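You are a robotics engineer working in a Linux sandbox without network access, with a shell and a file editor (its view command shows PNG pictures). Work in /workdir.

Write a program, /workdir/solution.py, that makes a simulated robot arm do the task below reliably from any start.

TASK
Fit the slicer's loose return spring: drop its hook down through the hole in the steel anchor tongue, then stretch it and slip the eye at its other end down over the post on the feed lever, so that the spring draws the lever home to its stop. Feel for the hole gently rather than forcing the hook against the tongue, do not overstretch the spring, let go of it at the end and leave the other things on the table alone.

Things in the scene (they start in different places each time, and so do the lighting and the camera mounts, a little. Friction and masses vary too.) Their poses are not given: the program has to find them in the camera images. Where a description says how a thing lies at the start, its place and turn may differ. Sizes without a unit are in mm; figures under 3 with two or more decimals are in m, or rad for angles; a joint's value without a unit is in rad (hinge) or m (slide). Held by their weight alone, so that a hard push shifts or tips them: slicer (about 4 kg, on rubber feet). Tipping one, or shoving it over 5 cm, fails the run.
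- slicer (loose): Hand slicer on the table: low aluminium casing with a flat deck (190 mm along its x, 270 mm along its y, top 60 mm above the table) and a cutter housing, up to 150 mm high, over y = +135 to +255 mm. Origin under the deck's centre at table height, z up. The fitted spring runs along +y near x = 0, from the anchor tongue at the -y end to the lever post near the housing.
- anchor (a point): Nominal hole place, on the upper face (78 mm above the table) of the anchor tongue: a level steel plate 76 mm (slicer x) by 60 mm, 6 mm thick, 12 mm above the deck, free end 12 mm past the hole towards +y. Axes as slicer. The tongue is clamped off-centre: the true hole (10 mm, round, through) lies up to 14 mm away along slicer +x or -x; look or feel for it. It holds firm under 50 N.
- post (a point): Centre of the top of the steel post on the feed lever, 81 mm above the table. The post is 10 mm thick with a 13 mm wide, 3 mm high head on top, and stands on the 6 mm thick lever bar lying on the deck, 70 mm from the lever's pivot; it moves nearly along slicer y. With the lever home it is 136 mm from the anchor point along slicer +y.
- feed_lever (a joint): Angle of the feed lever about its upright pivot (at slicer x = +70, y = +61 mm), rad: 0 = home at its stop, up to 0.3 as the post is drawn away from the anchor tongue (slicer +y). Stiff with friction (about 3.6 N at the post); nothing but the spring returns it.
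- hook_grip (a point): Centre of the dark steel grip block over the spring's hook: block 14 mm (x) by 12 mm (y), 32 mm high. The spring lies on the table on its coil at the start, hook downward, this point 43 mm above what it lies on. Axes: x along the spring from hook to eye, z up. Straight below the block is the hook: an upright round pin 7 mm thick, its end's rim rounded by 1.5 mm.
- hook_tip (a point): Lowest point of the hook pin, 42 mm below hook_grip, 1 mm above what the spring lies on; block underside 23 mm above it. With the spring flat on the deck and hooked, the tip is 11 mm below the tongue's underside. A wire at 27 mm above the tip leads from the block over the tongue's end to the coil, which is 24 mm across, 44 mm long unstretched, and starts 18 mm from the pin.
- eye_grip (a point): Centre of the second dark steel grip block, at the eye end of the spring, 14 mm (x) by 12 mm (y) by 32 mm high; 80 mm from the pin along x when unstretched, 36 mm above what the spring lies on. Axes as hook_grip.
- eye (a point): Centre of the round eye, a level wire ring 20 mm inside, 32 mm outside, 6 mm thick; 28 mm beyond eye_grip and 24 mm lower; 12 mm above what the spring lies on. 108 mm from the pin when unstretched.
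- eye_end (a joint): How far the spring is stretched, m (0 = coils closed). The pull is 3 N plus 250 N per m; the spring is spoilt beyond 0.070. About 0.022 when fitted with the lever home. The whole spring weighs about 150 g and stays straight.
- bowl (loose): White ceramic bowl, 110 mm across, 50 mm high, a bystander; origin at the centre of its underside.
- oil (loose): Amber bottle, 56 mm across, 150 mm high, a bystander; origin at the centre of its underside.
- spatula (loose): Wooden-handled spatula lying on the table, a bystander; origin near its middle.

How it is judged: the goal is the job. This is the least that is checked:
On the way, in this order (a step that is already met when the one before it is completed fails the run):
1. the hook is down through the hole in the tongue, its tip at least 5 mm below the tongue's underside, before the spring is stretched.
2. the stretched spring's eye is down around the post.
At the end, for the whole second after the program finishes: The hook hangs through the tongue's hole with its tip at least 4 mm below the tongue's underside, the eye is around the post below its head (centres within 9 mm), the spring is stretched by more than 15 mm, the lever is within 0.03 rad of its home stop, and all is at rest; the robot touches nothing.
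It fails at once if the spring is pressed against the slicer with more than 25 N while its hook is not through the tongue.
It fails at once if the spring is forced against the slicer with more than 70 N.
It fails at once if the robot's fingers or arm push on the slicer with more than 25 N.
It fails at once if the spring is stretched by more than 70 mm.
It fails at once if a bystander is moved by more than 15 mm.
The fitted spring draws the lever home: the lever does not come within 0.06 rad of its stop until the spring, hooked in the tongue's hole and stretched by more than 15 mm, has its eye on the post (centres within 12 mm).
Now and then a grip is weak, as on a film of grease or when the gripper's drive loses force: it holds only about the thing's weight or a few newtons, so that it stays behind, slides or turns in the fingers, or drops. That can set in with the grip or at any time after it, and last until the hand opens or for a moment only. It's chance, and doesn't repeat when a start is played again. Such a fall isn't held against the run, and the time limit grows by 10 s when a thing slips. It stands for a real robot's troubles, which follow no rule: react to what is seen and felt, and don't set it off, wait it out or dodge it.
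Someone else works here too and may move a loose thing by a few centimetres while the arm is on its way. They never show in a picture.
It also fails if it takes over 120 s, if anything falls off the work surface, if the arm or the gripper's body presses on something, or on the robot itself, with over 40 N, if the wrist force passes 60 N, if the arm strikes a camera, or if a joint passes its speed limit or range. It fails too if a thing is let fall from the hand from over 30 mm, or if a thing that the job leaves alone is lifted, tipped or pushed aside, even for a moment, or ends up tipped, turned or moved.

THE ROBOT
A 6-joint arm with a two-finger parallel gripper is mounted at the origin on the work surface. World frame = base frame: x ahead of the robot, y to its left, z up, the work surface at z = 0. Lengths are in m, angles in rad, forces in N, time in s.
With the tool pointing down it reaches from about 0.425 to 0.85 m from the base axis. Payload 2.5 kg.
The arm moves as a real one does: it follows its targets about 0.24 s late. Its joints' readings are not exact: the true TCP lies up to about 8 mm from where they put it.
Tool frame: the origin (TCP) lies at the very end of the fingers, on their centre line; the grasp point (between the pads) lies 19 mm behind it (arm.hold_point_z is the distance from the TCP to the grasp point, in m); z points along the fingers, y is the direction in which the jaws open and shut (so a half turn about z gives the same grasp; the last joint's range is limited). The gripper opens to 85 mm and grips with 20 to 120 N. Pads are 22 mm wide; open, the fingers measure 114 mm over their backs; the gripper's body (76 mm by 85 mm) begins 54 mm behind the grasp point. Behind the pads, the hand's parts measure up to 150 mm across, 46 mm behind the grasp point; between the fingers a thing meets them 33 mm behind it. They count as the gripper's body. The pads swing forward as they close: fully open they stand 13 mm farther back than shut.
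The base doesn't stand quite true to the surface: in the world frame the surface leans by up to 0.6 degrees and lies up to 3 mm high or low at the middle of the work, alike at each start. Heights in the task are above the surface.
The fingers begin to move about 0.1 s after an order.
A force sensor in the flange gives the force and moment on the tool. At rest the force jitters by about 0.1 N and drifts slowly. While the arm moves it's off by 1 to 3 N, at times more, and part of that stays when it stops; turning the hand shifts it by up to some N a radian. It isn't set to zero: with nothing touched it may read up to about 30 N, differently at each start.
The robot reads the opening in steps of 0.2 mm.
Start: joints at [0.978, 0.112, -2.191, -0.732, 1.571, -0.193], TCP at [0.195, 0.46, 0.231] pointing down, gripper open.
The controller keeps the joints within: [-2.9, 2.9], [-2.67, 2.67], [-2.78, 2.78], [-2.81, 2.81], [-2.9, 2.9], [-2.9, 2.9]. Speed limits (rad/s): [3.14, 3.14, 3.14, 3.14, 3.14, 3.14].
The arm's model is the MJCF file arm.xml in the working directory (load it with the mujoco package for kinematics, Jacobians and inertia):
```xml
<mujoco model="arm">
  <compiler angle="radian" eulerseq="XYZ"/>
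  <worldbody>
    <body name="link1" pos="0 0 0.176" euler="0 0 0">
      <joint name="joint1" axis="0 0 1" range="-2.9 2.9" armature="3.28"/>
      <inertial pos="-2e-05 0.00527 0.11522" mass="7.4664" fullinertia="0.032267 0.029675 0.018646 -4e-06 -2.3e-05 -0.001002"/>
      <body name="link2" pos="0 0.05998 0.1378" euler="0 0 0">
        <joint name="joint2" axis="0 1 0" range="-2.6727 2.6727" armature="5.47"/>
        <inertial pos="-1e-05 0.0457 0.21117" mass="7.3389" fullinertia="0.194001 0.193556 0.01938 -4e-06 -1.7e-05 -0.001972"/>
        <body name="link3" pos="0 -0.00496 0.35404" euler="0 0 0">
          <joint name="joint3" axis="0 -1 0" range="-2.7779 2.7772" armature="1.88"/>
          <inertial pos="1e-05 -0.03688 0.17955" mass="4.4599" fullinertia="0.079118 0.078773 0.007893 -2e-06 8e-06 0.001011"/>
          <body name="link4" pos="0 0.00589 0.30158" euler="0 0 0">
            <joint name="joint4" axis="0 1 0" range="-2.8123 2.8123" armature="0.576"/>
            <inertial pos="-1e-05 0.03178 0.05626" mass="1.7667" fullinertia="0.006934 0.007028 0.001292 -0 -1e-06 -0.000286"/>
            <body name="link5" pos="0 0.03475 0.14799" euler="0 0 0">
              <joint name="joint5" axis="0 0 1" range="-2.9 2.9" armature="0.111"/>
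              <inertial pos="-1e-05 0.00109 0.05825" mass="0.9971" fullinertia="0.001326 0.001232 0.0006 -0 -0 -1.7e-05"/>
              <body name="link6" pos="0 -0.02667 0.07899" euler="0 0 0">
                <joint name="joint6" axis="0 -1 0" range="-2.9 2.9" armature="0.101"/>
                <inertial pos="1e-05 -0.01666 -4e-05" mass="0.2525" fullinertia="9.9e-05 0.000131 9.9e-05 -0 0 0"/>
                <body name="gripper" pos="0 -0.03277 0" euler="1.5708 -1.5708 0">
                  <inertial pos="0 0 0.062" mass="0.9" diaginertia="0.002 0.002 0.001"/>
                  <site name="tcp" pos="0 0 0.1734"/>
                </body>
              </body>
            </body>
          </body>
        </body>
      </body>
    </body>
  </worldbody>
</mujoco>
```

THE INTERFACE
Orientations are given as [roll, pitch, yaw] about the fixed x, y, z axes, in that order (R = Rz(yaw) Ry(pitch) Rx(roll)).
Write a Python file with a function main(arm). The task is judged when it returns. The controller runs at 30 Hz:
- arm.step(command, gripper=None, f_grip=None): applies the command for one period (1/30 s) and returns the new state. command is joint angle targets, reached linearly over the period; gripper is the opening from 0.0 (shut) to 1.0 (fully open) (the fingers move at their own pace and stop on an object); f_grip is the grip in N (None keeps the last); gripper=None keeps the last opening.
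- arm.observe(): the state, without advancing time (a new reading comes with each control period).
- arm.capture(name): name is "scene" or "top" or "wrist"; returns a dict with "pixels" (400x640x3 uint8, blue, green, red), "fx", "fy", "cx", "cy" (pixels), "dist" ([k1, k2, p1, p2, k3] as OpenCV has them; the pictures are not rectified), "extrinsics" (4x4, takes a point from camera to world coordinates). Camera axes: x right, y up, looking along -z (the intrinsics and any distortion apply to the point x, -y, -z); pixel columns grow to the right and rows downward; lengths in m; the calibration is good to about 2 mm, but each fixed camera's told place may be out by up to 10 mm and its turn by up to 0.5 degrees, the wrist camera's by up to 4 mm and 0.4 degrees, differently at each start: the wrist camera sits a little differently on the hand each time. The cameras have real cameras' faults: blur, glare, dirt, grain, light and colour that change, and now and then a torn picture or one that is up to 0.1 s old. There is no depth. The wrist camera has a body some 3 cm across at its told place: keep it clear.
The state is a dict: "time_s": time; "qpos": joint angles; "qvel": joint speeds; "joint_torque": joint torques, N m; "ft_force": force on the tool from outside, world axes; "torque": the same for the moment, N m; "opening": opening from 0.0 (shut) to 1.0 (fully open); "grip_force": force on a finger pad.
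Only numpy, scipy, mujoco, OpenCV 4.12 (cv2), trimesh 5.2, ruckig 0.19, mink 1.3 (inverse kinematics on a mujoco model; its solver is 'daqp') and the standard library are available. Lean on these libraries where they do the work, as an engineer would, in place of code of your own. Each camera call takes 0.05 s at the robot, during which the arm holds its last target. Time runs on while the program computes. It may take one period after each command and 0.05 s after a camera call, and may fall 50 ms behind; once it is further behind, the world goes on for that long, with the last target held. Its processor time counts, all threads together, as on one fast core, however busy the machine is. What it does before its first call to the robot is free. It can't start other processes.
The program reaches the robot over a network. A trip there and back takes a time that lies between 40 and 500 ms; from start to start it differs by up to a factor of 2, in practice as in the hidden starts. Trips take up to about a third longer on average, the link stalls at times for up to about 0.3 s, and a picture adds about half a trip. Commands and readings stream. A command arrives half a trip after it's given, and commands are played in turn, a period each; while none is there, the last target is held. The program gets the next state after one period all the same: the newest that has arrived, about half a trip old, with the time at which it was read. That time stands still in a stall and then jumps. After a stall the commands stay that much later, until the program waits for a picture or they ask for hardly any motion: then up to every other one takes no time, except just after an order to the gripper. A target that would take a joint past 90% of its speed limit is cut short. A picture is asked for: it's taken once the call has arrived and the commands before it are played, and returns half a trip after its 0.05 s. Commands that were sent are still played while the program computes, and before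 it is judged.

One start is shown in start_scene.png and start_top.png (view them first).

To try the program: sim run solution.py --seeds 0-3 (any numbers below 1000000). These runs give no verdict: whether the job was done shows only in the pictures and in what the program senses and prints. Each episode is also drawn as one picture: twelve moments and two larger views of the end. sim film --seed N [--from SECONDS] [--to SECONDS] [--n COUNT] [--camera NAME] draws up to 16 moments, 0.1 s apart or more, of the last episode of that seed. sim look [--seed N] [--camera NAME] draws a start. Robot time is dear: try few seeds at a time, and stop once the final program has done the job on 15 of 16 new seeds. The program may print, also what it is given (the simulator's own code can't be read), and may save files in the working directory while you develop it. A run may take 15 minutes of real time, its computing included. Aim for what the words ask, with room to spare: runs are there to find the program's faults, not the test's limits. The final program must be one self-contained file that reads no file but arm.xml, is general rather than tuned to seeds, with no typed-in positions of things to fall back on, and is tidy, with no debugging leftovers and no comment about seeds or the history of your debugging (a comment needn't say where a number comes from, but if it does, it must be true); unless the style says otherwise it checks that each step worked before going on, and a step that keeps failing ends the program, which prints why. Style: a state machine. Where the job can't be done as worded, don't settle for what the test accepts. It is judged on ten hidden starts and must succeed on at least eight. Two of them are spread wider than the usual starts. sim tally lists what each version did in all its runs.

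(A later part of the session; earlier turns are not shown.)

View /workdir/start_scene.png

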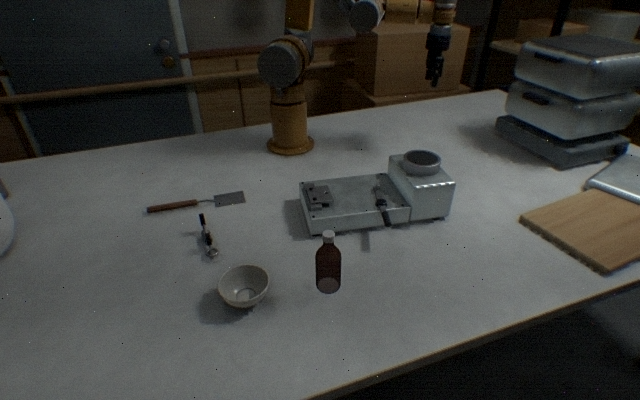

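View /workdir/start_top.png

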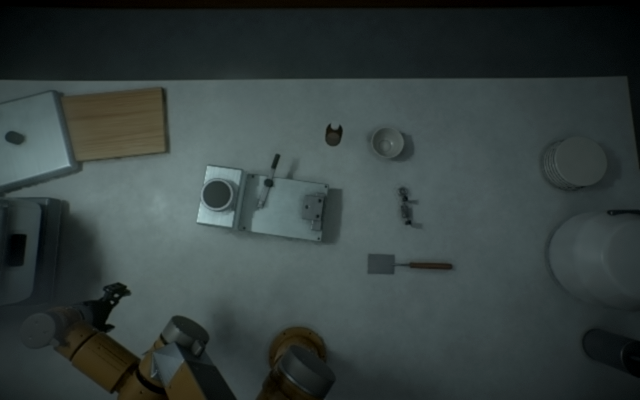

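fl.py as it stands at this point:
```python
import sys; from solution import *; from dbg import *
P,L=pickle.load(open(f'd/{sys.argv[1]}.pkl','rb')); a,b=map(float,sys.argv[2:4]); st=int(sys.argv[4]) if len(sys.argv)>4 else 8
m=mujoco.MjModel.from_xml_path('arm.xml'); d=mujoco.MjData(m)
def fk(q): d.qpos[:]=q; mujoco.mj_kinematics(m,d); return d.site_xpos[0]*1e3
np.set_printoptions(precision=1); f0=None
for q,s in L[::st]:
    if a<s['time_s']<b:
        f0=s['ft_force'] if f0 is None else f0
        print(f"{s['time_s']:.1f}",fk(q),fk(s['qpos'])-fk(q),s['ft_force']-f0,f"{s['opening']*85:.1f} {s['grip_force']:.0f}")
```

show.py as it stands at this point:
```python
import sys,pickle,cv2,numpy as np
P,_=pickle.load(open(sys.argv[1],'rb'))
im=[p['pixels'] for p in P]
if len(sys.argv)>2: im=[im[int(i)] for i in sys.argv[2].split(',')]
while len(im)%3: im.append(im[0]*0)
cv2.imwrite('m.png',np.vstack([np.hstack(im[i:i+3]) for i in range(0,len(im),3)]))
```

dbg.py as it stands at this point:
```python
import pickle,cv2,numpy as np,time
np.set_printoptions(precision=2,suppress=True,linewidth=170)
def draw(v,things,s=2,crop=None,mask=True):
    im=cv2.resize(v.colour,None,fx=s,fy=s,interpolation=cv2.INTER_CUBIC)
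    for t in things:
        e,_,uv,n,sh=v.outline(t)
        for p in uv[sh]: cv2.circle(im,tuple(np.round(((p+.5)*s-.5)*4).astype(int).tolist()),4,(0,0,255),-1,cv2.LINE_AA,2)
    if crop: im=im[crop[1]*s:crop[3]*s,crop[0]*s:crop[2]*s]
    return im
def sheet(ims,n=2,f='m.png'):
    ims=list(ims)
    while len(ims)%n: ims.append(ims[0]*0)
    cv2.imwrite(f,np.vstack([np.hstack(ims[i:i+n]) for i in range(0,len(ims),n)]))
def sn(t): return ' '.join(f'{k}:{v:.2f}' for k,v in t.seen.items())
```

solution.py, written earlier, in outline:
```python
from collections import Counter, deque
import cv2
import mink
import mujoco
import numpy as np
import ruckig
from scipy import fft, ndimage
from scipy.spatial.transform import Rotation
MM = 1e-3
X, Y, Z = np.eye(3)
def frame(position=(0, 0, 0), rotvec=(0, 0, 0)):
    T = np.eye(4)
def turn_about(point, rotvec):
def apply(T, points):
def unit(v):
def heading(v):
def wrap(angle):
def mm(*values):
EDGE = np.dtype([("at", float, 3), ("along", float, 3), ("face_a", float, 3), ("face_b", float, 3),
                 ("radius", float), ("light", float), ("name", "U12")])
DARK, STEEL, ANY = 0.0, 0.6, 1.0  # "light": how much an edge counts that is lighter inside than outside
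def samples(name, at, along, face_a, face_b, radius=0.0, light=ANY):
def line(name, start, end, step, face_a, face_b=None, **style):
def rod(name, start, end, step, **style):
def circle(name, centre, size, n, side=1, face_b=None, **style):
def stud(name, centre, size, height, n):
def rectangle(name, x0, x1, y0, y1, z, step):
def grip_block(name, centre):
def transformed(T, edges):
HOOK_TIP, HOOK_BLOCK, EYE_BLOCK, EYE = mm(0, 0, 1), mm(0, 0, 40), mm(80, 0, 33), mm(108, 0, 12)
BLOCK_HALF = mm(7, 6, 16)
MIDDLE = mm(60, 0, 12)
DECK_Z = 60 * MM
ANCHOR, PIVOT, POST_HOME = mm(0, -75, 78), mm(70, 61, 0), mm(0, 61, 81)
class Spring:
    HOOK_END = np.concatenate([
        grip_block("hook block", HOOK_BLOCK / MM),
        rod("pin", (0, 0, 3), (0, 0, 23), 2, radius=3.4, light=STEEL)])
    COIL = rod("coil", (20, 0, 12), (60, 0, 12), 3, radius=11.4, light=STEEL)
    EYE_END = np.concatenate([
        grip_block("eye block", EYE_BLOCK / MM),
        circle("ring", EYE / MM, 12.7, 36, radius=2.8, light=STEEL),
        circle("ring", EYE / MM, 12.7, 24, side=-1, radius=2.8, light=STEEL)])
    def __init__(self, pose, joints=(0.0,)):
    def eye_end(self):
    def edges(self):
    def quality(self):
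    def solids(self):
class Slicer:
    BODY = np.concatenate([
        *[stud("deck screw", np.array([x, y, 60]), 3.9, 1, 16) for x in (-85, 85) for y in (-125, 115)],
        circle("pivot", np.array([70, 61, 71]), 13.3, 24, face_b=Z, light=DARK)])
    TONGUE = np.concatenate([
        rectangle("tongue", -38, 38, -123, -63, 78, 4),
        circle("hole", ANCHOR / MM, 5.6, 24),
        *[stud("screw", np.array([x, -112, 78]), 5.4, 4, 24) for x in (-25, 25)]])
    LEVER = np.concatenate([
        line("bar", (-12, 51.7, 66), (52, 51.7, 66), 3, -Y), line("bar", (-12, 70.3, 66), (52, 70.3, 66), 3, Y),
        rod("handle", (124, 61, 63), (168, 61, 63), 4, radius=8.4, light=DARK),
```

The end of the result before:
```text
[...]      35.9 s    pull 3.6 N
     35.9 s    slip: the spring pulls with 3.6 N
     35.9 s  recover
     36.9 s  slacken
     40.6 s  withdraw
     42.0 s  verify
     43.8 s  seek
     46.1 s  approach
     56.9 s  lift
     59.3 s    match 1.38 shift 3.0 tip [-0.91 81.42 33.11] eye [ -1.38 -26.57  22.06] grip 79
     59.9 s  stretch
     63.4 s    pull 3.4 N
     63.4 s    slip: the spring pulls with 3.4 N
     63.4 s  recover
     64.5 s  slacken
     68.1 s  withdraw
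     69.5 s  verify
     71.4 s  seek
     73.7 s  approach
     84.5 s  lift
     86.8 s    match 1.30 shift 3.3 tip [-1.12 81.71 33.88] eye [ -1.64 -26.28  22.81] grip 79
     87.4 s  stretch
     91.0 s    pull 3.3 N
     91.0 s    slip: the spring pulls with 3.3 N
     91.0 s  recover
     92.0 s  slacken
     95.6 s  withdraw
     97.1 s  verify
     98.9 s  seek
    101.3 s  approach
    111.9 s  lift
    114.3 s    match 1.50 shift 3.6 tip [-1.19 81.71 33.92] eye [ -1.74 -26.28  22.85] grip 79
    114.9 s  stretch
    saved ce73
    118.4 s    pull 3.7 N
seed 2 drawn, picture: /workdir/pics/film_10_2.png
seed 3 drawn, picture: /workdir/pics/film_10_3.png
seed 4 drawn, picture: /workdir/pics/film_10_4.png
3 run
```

```bash
cd /workdir; python fl.py ce73 12 41 7; python show.py d/ce73.pkl 4,5,6,7,8,9,11,13,14; wc -l solution.py
```

View /workdir/m.png

```text
12.2 [ 552.3 -137.5   56.1] [0.  0.  3.9] [0. 0. 0.] 34.0 0
12.4 [ 552.3 -137.5   49.1] [ 0.   0.  10.8] [ 0.1 -0.2 -0.1] 34.0 0
12.6 [ 552.3 -137.5   42.1] [ 0.1  0.  17.5] [-0.   0.1  0.1] 34.0 0
12.9 [ 552.3 -137.5   35.2] [ 0.   0.  18.7] [-0.   0.1 -0.2] 34.0 0
13.1 [ 552.3 -137.5   32.9] [ 0.   0.  14.5] [-0.1 -0.1 -0.3] 34.0 0
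13.3 [ 552.3 -137.5   32.9] [0.1 0.  8.7] [-0.3  0.2  0.6] 34.0 0
13.5 [ 552.3 -137.5   32.9] [-0.   0.1  3.6] [-0.5 -0.2 -0.3] 34.0 0
13.8 [ 552.3 -137.5   32.9] [0.1 0.  0.5] [-0.1 -0.2 -0.2] 34.0 0
14.1 [ 552.3 -137.5   32.9] [0.1 0.  0.2] [ 0.  -0.1 -0. ] 34.0 0
14.3 [ 552.3 -137.5   32.9] [0.  0.  0.1] [0.1 0.2 0. ] 34.0 0
15.2 [ 552.3 -137.5   32.9] [0. 0. 0.] [-0.  -0.1  0. ] 34.0 0
15.3 [ 552.3 -137.5   32.9] [0. 0. 0.] [ 0.  -0.2 -0. ] 34.0 0
15.6 [ 552.3 -137.5   32.9] [0. 0. 0.] [ 0.  -0.1 -0.1] 32.5 0
15.9 [ 552.3 -137.5   32.9] [ 0.4 -0.1  0.4] [-0.2 -0.4  1.3] 11.9 80
16.1 [ 552.3 -137.5   33.2] [ 0.4 -0.1  0.1] [-0.2 -0.2  1.4] 11.9 80
16.3 [ 552.3 -137.5   40.4] [ 0.4 -0.1 -7.2] [-0.2 -0.3  1.2] 11.9 80
16.5 [ 552.3 -137.5   48.4] [  0.4  -0.1 -15.2] [-0.3 -0.3  1.1] 11.9 80
16.8 [ 552.3 -137.5   48.9] [ -0.2   0.2 -14.6] [-0.3 -0.4 -2.3] 11.9 79
17.0 [ 552.3 -137.5   48.9] [ 0.4 -0.1 -4.8] [ 0.5 -0.1 -1.7] 11.9 79
17.9 [ 552.3 -137.5   48.9] [ 0.   0.1 -0. ] [ 0.   0.1 -2.1] 11.9 79
18.8 [ 552.3 -137.5   51.7] [ 0.   0.1 -2.8] [ 0.1  0.  -2.1] 11.9 79
19.0 [ 552.3 -137.5   94.5] [ -0.   -0.1 -45.6] [ 0.  -0.3 -2.2] 11.9 79
19.2 [ 552.3 -137.5  170. ] [  -0.3    0.  -120.6] [-0.1 -0.1 -2.5] 11.9 79
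19.5 [ 552.3 -137.5  208.3] [  -0.8    0.3 -142.3] [-0.9  0.6 -3.8] 11.9 79
19.7 [ 552.1 -136.4  210. ] [  0.   -1.2 -93.6] [ 0.4 -0.8 -1.5] 11.9 79
19.9 [ 545.7 -102.1  210. ] [  7.6 -35.9 -28.1] [ 0.3 -0.1 -1.1] 11.9 79
20.2 [531.7 -25.6 210. ] [  20.  -111.6   -5.4] [ 0.1 -0.1 -1.2] 11.9 79
20.4 [517.2  53.3 210. ] [  33.6 -182.9   -1. ] [-0.  -2.1 -1. ] 11.9 79
20.6 [509.   97.7 210. ] [  31.9 -170.6   -0.7] [-0.4 -1.4 -1.5] 11.9 79
20.8 [508.4 101.1 210. ] [  21.2 -107.6   -0.2] [-1.4 -0.9 -2.3] 11.9 79
21.1 [508.4 101.1 210. ] [  7.7 -37.   -0.1] [-1.2  0.3 -1.7] 11.9 79
21.3 [508.4 101.1 210. ] [ 1.2 -6.1 -0. ] [-2.1 -0.9 -2.2] 11.9 79
22.5 [507.4 100.1 204.9] [0.9 0.9 5.1] [-1.6 -1.1 -1.6] 11.9 79
22.7 [501.8  94.6 174.4] [ 6.6  6.5 35.5] [-1.6 -1.2 -1.6] 11.9 79
23.0 [496.2  89.  144.4] [12.2 12.  65.6] [-1.4 -1.5 -2. ] 11.9 79
23.2 [495.3  88.2 139.7] [11.2 11.2 58.2] [-1.6 -0.4 -1. ] 11.9 79
23.4 [495.3  88.2 139.7] [ 6.   5.9 29. ] [-1.5 -1.  -1.8] 11.9 79
23.6 [495.3  88.2 139.7] [1.5 2.  7.4] [-2.1 -1.3 -2.4] 11.9 79
24.6 [495.3  88.2 139.7] [0. 0. 0.] [-1.8 -0.9 -1.6] 11.9 79
25.5 [496.2  89.  138.7] [-0.9 -0.8  1. ] [-1.8 -1.  -1.5] 11.9 79
25.8 [503.2  95.9 130.9] [-7.9 -7.8  8.8] [-1.9 -1.1 -1.7] 11.9 79
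26.0 [508.6 101.2 124.9] [-13.3 -13.1  14.4] [-1.9 -0.9 -1.3] 11.9 79
26.2 [508.8 101.4 124.3] [-10.  -10.3  11.1] [-2.4 -1.3 -1.8] 11.9 79
26.4 [508.8 101.4 118.6] [-5.1 -5.1 11.2] [-2.1 -1.4 -2.1] 11.9 79
26.7 [508.8 101.4 115.6] [-0.7 -0.7  9.6] [-1.8 -1.1 -1.7] 11.9 79
26.9 [508.8 101.4 115.6] [ 0.1 -0.2  7.1] [-2.  -0.9 -1.7] 11.9 79
27.1 [508.8 101.4 115.6] [ 0.8 -0.1  3.4] [-1.8 -0.9 -1.8] 11.9 79
27.4 [508.8 101.4 115.6] [ 0.2 -0.1  0.6] [-1.7 -1.1 -1.3] 11.9 79
27.6 [508.8 101.4 115.6] [ 0.1 -0.   0.2] [-1.8 -1.2 -1.5] 11.9 79
27.9 [508.8 101.4 114.3] [ 0.  -0.   1.3] [-1.7 -1.2 -1.3] 11.9 79
28.1 [508.8 101.4 112.9] [ 0.  -0.   2.7] [-1.8 -1.4 -1.4] 11.9 79
28.3 [508.8 101.4 111.5] [-0.  -0.   3.5] [-1.8 -1.6 -1.5] 11.9 79
28.5 [508.8 101.4 110.1] [0. 0. 4.] [-1.7 -1.4 -1.6] 11.9 79
28.8 [508.8 101.4 108.7] [0.  0.  3.8] [-1.7 -1.1 -1.6] 11.9 79
29.0 [508.8 101.4 107.6] [0.  0.  3.8] [-1.8 -0.9 -1.6] 11.9 79
29.2 [508.8 101.4 107.6] [0.  0.  2.8] [-1.9 -1.1 -1.6] 11.9 79
29.5 [508.8 101.4 107.6] [ 0.2 -0.   1.1] [-2.1 -1.3 -0.8] 11.9 79
29.7 [508.8 101.4 107.6] [ 0.3 -0.   0.6] [-2.  -1.1  0.2] 11.9 79
30.0 [508.8 101.4 107.6] [ 0.2 -0.1  0.2] [-1.9 -1.4  0.4] 11.9 79
30.2 [508.8 101.4 107. ] [ 0.1 -0.1  0.7] [-1.8 -1.2  0.4] 11.9 80
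30.4 [508.8 101.4 105.1] [ 0.1 -0.1  2.5] [-1.5 -1.4  0.4] 11.9 80
30.7 [508.8 101.4 103.3] [ 0.  -0.   4.2] [-1.7 -0.9  0.7] 11.9 80
30.9 [508.8 101.4 101.4] [-0.6 -0.1  4.6] [-2.4 -2.3 -1.3] 11.9 79
31.1 [508.8 101.4  99.5] [-0.2 -0.2  4.8] [-3.1 -2.8 -1.3] 11.9 79
31.3 [508.8 101.4  97.7] [-0.1 -0.3  5.3] [-3.4 -3.2 -1.2] 11.9 79
31.6 [508.8 101.4  97.1] [-0.  -0.3  3.9] [-3.6 -3.9 -1.5] 11.9 79
31.8 [508.8 101.4  97.1] [-0.  -0.1  2.1] [-3.7 -3.9 -1.1] 11.9 79
32.0 [508.8 101.4  97.1] [-0.  -0.1  0.5] [-3.6 -4.1 -0.9] 11.9 79
32.3 [508.8 101.4  97.2] [ 0.  -0.   0.1] [-3.8 -4.2 -1.3] 11.9 79
32.5 [508.6 100.7  99.8] [ 0.2  0.8 -2.6] [-3.9 -3.9 -1.4] 11.9 79
32.7 [508.2  99.2 104.9] [ 0.6  2.3 -7.8] [-3.9 -3.9 -1.2] 11.9 79
33.0 [508.1  98.8 106.3] [ 0.2  3.2 -9.4] [-3.2 -4.3 -1.4] 11.9 79
33.2 [508.1  98.8 106.3] [-0.   1.8 -5.8] [-3.1 -4.2 -2.9] 11.9 79
33.4 [508.1  98.8 106.3] [-0.1  0.2 -1.9] [-3.3 -4.2 -2.6] 11.9 79
33.7 [508.1  98.8 106.3] [-0.1  0.1 -0.3] [-3.4 -4.4 -2.8] 11.9 79
33.8 [508.1  98.8 106.3] [-0.1  0.1 -0.2] [-3.3 -4.1 -2.9] 11.9 79
34.2 [508.1  99.1 106.3] [-0.1 -0.3 -0.1] [-3.4 -3.9 -2.9] 11.9 79
34.4 [509.5 104.8 107. ] [-1.4 -6.  -0.7] [-3.6 -4.2 -2.9] 11.9 79
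34.6 [511.  111.2 107.7] [ -2.9 -12.5  -1.4] [-3.6 -4.1 -2.7] 11.9 79
34.9 [511.2 112.3 107.8] [ -2.6 -11.8  -1. ] [-3.9 -5.2 -3. ] 11.9 79
35.1 [511.2 112.3 107.8] [-1.  -6.   0.2] [-4.2 -6.1 -2.9] 11.9 79
35.3 [511.2 112.3 107.8] [-0.2 -2.2  0.4] [-4.3 -7.4 -3. ] 11.9 79
35.5 [511.2 112.3 107.8] [ 0.1 -1.   0.5] [-4.6 -7.5 -3.2] 11.9 79
35.8 [511.2 112.3 107.8] [ 0.2 -0.7  0.5] [-4.6 -7.6 -3.3] 11.9 79
36.0 [511.2 112.3 107.8] [ 0.2 -0.7  0.5] [-4.5 -7.6 -3. ] 11.9 79
36.3 [511.2 112.3 107.8] [ 0.2 -0.7  0.5] [-4.5 -7.5 -3.1] 11.9 79
36.5 [511.2 112.3 107.8] [ 0.2 -0.7  0.5] [-4.4 -7.4 -3.2] 11.9 79
36.7 [511.2 112.3 107.8] [ 0.2 -0.7  0.5] [-4.5 -7.5 -3.2] 11.9 79
37.0 [511.2 112.3 107.8] [ 0.2 -0.7  0.5] [-4.7 -7.5 -3.2] 11.9 79
37.2 [510.1 107.4 107. ] [1.3 4.2 1.3] [-4.6 -7.3 -3.2] 11.9 79
37.3 [508.4 100.3 105.9] [ 3.  11.3  2.4] [-4.6 -7.4 -3.1] 11.9 79
37.7 [508.3  99.9 105.9] [ 3.  11.6  2.4] [-4.6 -7.3 -3.1] 11.9 79
37.9 [508.3  99.9 105.9] [2.4 9.4 1.8] [-4.2 -6.7 -2.4] 11.9 79
38.1 [508.3  99.9 105.9] [1.1 3.8 0.6] [-4.  -5.4 -1.2] 11.9 79
38.3 [508.3  99.9 105.9] [0.3 1.3 0.1] [-3.5 -4.8 -1.5] 11.9 79
38.6 [508.3  99.9 105.9] [ 0.   0.3 -0.2] [-3.1 -4.3 -1.4] 11.9 79
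38.8 [508.4 100.3 104.5] [-0.2 -0.3  1.3] [-3.4 -4.3 -1.9] 11.9 79
39.0 [508.6 100.9 102.2] [-0.4 -1.   3.6] [-3.2 -4.2 -2.1] 11.9 79
39.3 [508.8 101.6 100. ] [-0.7 -2.3  5.6] [-3.6 -4.2 -2.6] 11.9 79
39.5 [509.  102.2  97.8] [-0.2 -2.2  7.2] [-4.  -4.1 -2.1] 11.9 79
39.8 [509.  102.4  97.1] [-0.2 -1.5  5.2] [-3.7 -4.4 -1.8] 11.9 79
40.0 [509.  102.4  97.1] [-0.1 -0.7  2.5] [-3.5 -4.4 -0.9] 11.9 79
40.2 [509.  102.4  97.1] [-0.1 -0.1  0.9] [-3.5 -4.3 -1.4] 11.9 79
40.5 [509.  102.4  97.1] [-0.  -0.   0.1] [-3.6 -4.7 -1.3] 11.9 79
40.6 [509.  102.4  97.1] [-0. -0.  0.] [-3.6 -4.5 -1.3] 11.9 79
40.9 [509.  102.4  97.1] [-0. -0.  0.] [-3.5 -4.8 -1.1] 11.9 79
1197 solution.py
```

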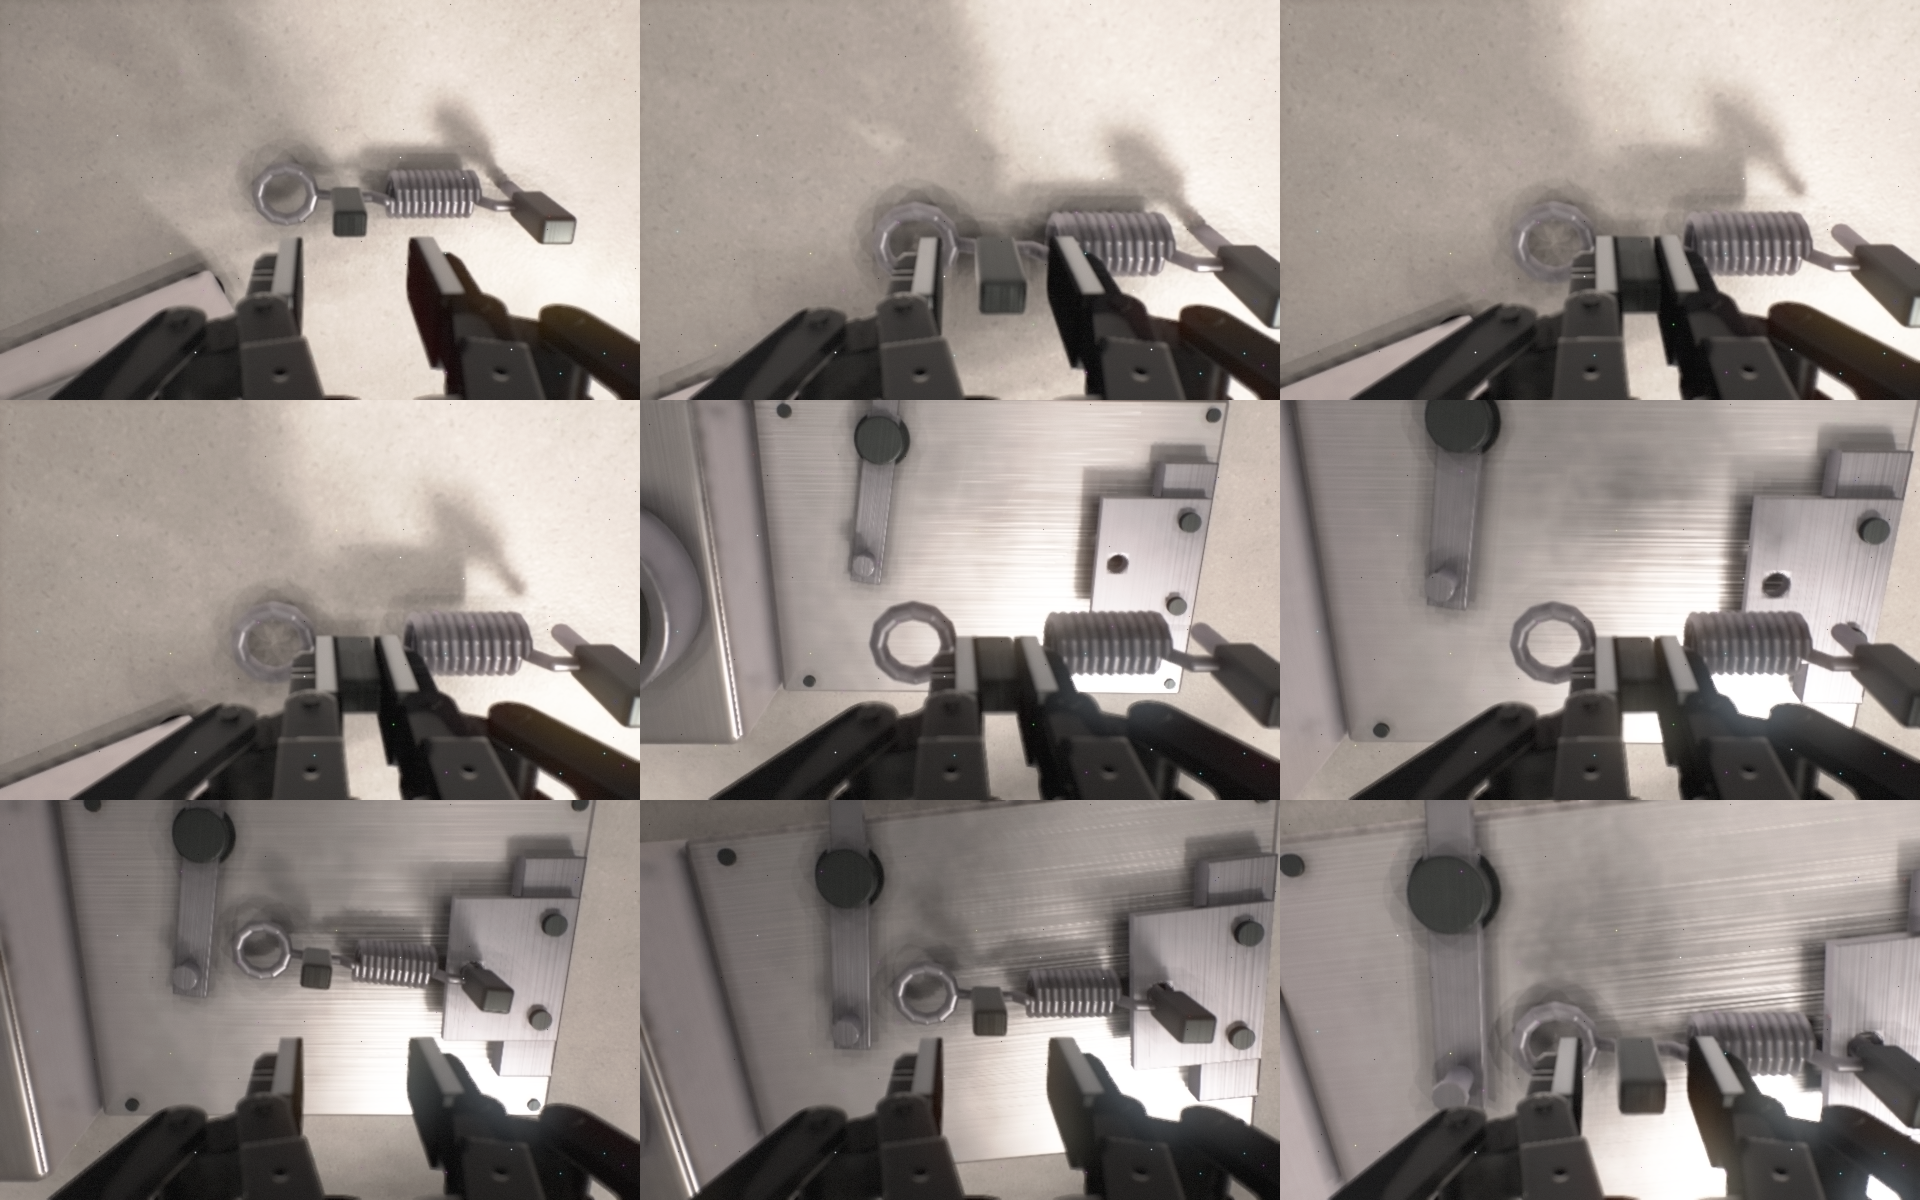

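```bash
cd /workdir; cat > t6.py <<'E'
from solution import *; from dbg import *
m=mujoco.MjModel.from_xml_path('arm.xml'); d=mujoco.MjData(m)
def fk(q): d.qpos[:]=q; mujoco.mj_kinematics(m,d); T=np.eye(4);T[:3,:3]=d.site_xmat[0].reshape(3,3);T[:3,3]=d.site_xpos[0];return T
ims=[]
for k,idx in (('ce73',(5,6,8,9)),('a2a8',(5,6,8,9)),('f602',(6,7,9,10)),('e1db',(5,6,8,9))):
    P,L=pickle.load(open(f'd/{k}.pkl','rb')); mount=np.linalg.inv(fk(P[0]['s']['qpos']))@View(P[0]).camera
    print(k,P[0]['fx'],P[0]['cx'],P[0]['cy'],P[0]['dist'],mount[:3,3]*1e3)
    for i in idx:
        v=View(P[i]); v.camera=mount; v.blockers=finger_boxes(np.eye(4),P[i]['s']['opening'])
        for dz in (0,-4,4):
            s=fit(v,Spring(frame(dz*MM*unit(-mount[:3,3]))@np.linalg.inv(GRASP)),[3*MM]*3+[.025,.012,.015,1e-6],EYE_BLOCK,(14,10,7,5,3,2,2))
            print(i,dz,apply(s.pose,HOOK_TIP)*1e3,apply(s.pose,EYE)*1e3,sn(s))
            if dz==0 and k=='ce73': ims.append(draw(v,[s],3,(200,180,640,350)))
sheet(ims,1)
E
python t6.py
```

View /workdir/m.png

```text
ce73 490.84 316.42 177.2 [0. 0. 0. 0. 0.] [  74.37  -13.19 -143.92]
5 0 [-0.26 80.89 30.33] [ -0.57 -27.14  19.7 ] coil:0.94 eye block:0.56 hook block:0.89 pin:0.94 ring:0.50 turns:1.00
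5 -4 [-0.12 80.68 29.95] [ -0.14 -27.33  19.1 ] coil:0.94 eye block:0.60 hook block:0.89 pin:0.94 ring:0.55 turns:1.00
5 4 [-0.37 81.09 30.57] [ -1.04 -26.99  20.37] coil:0.94 eye block:0.60 hook block:0.89 pin:0.94 ring:0.33 turns:1.00
6 0 [-0.16 80.03 31.  ] [ -0.48 -27.96  19.9 ] coil:0.86 eye block:0.50 hook block:0.89 pin:0.94 ring:0.39 turns:1.00
6 -4 [ 1.58 77.67 26.69] [  1.85 -30.32  15.64] coil:0.76 eye block:0.50 hook block:0.88 pin:0.94 ring:0.44 turns:1.00
6 4 [-1.38 81.59 33.58] [ -1.86 -26.45  22.96] coil:0.91 eye block:0.62 hook block:0.89 pin:0.94 ring:0.55 turns:1.00
8 0 [ 0.7  79.16 29.64] [  0.32 -28.85  18.68] coil:0.91 eye block:0.50 hook block:0.93 pin:0.88 ring:0.86 turns:1.00
8 -4 [ 0.71 79.13 29.57] [  0.37 -28.86  18.51] coil:0.91 eye block:0.50 hook block:0.96 pin:0.88 ring:0.86 turns:1.00
8 4 [ 0.67 79.16 29.84] [  0.14 -28.85  18.93] coil:0.91 eye block:0.50 hook block:0.96 pin:0.88 ring:0.90 turns:1.00
9 0 [ 0.51 79.22 29.88] [  0.11 -28.77  18.76] coil:0.77 eye block:0.50 hook block:0.96 pin:0.76 ring:1.00 turns:1.00
9 -4 [ 0.53 79.2  29.75] [  0.21 -28.78  18.54] coil:0.77 eye block:0.50 hook block:0.96 pin:0.82 ring:1.00 turns:1.00
9 4 [ 0.5  79.24 29.93] [  0.01 -28.77  18.96] coil:0.77 eye block:0.50 hook block:0.96 pin:0.76 ring:1.00 turns:1.00
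a2a8 490.84 316.42 177.2 [0. 0. 0. 0. 0.] [  74.37  -13.2  -143.95]
5 0 [-0.25 80.22 30.29] [ -0.43 -27.66  18.11] coil:0.53 eye block:0.52 hook block:0.96 pin:0.76 ring:0.54 turns:1.00
5 -4 [-0.14 80.06 30.03] [ -0.09 -27.78  17.62] coil:0.53 eye block:0.50 hook block:0.96 pin:0.76 ring:0.65 turns:1.00
5 4 [-0.42 80.55 30.72] [ -1.   -27.37  19.03] coil:0.53 eye block:0.54 hook block:0.96 pin:0.76 ring:0.32 turns:1.00
6 0 [ 0.11 76.85 29.44] [  0.13 -31.12  18.11] coil:0.95 eye block:0.25 hook block:0.90 pin:0.82 ring:0.79 turns:1.00
6 -4 [ 0.18 76.8  29.33] [  0.24 -31.15  17.88] coil:0.95 eye block:0.25 hook block:0.90 pin:0.82 ring:0.79 turns:1.00
6 4 [ 0.05 76.9  29.59] [ -0.   -31.07  18.34] coil:0.95 eye block:0.25 hook block:0.90 pin:0.82 ring:0.79 turns:1.00
8 0 [ 0.28 76.78 29.31] [  0.38 -31.24  18.55] coil:1.00 eye block:0.38 hook block:0.97 pin:0.82 ring:0.81 turns:1.00
8 -4 [ 0.29 76.76 29.08] [  0.57 -31.24  18.17] coil:1.00 eye block:0.38 hook block:0.97 pin:0.82 ring:0.79 turns:1.00
8 4 [ 0.25 76.83 29.58] [  0.2  -31.21  18.94] coil:1.00 eye block:0.38 hook block:0.97 pin:0.82 ring:0.77 turns:1.00
9 0 [ 0.35 76.86 29.29] [  0.29 -31.14  18.29] coil:0.95 eye block:0.38 hook block:0.93 pin:0.65 ring:0.88 turns:1.00
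9 -4 [ 0.38 76.85 29.2 ] [  0.39 -31.13  18.05] coil:0.95 eye block:0.38 hook block:0.93 pin:0.65 ring:0.90 turns:1.00
9 4 [ 0.35 76.89 29.35] [  0.21 -31.12  18.47] coil:0.95 eye block:0.38 hook block:0.93 pin:0.65 ring:0.88 turns:1.00
f602 490.84 316.42 177.2 [0. 0. 0. 0. 0.] [  74.37  -13.19 -143.95]
6 0 [-0.05 79.76 30.25] [ -0.38 -28.11  18.06] coil:0.94 eye block:0.90 hook block:0.93 pin:0.82 ring:0.54 turns:1.00
6 -4 [ 0.01 79.71 30.16] [ -0.23 -28.15  17.88] coil:0.94 eye block:0.88 hook block:0.93 pin:0.82 ring:0.57 turns:1.00
6 4 [-0.13 79.83 30.5 ] [ -0.62 -28.05  18.4 ] coil:0.94 eye block:0.90 hook block:0.93 pin:0.82 ring:0.54 turns:1.00
7 0 [-0.2  79.61 30.05] [ -0.04 -28.36  18.79] coil:1.00 eye block:0.50 hook block:0.93 pin:0.94 ring:0.93 turns:1.00
7 -4 [-0.16 79.56 29.95] [  0.08 -28.4   18.57] coil:1.00 eye block:0.50 hook block:0.93 pin:0.94 ring:0.95 turns:1.00
7 4 [-0.21 79.64 30.18] [ -0.14 -28.34  18.99] coil:1.00 eye block:0.50 hook block:0.93 pin:0.94 ring:0.95 turns:1.00
9 0 [ 0.08 79.59 30.03] [  0.1  -28.4   18.91] coil:0.86 eye block:0.50 hook block:0.93 pin:0.94 ring:0.69 turns:1.00
9 -4 [ 0.26 79.34 29.52] [  0.43 -28.63  18.18] coil:0.86 eye block:0.62 hook block:0.93 pin:0.82 ring:0.74 turns:1.00
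9 4 [-0.15 79.88 30.72] [ -0.49 -28.12  19.73] coil:0.91 eye block:0.50 hook block:0.93 pin:0.94 ring:0.72 turns:1.00
10 0 [-0.04 79.67 30.06] [ -0.19 -28.31  18.88] coil:0.64 eye block:0.50 hook block:0.93 pin:0.59 ring:0.80 turns:1.00
10 -4 [ 0.05 79.56 29.77] [  0.07 -28.41  18.48] coil:0.68 eye block:0.50 hook block:0.93 pin:0.53 ring:0.80 turns:1.00
10 4 [-0.15 79.8  30.42] [ -0.5  -28.19  19.38] coil:0.68 eye block:0.50 hook block:0.96 pin:0.53 ring:0.82 turns:1.00
e1db 490.84 316.42 177.2 [0. 0. 0. 0. 0.] [  74.39  -13.2  -144.02]
5 0 [ 0.22 80.14 28.95] [  0.07 -27.84  17.79] coil:0.94 eye block:0.85 hook block:0.96 pin:0.76 ring:0.68 turns:1.00
5 -4 [ 0.22 80.11 28.75] [  0.18 -27.87  17.56] coil:0.94 eye block:0.85 hook block:0.96 pin:0.71 ring:0.65 turns:1.00
5 4 [ 0.19 80.19 29.12] [ -0.11 -27.8   18.03] coil:0.94 eye block:0.85 hook block:0.96 pin:0.76 ring:0.62 turns:1.00
6 0 [ 0.18 79.45 29.24] [  0.44 -28.54  18.18] coil:0.91 eye block:0.50 hook block:0.96 pin:0.71 ring:0.86 turns:1.00
6 -4 [ 0.27 79.39 29.05] [  0.56 -28.59  17.87] coil:0.91 eye block:0.50 hook block:0.96 pin:0.76 ring:0.88 turns:1.00
6 4 [ 0.14 79.5  29.42] [  0.31 -28.5   18.45] coil:0.91 eye block:0.50 hook block:0.96 pin:0.71 ring:0.88 turns:1.00
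8 0 [ 0.6  79.38 29.18] [  0.35 -28.6   17.96] coil:0.77 eye block:0.62 hook block:0.89 pin:0.94 ring:0.78 turns:1.00
8 -4 [ 0.71 79.22 28.6 ] [  0.84 -28.76  17.37] coil:0.82 eye block:0.62 hook block:0.88 pin:0.94 ring:0.88 turns:1.00
8 4 [ 0.51 79.59 29.7 ] [ -0.03 -28.41  18.68] coil:0.73 eye block:0.50 hook block:0.89 pin:0.94 ring:0.73 turns:1.00
9 0 [ 0.55 79.42 28.6 ] [  0.54 -28.59  17.66] coil:0.68 eye block:0.50 hook block:0.88 pin:0.65 ring:0.85 turns:1.00
9 -4 [ 0.62 79.41 28.17] [  0.75 -28.6   17.26] coil:0.68 eye block:0.50 hook block:0.88 pin:0.65 ring:0.85 turns:1.00
9 4 [ 0.49 79.49 28.9 ] [  0.24 -28.53  18.03] coil:0.68 eye block:0.50 hook block:0.89 pin:0.59 ring:0.78 turns:1.00
```

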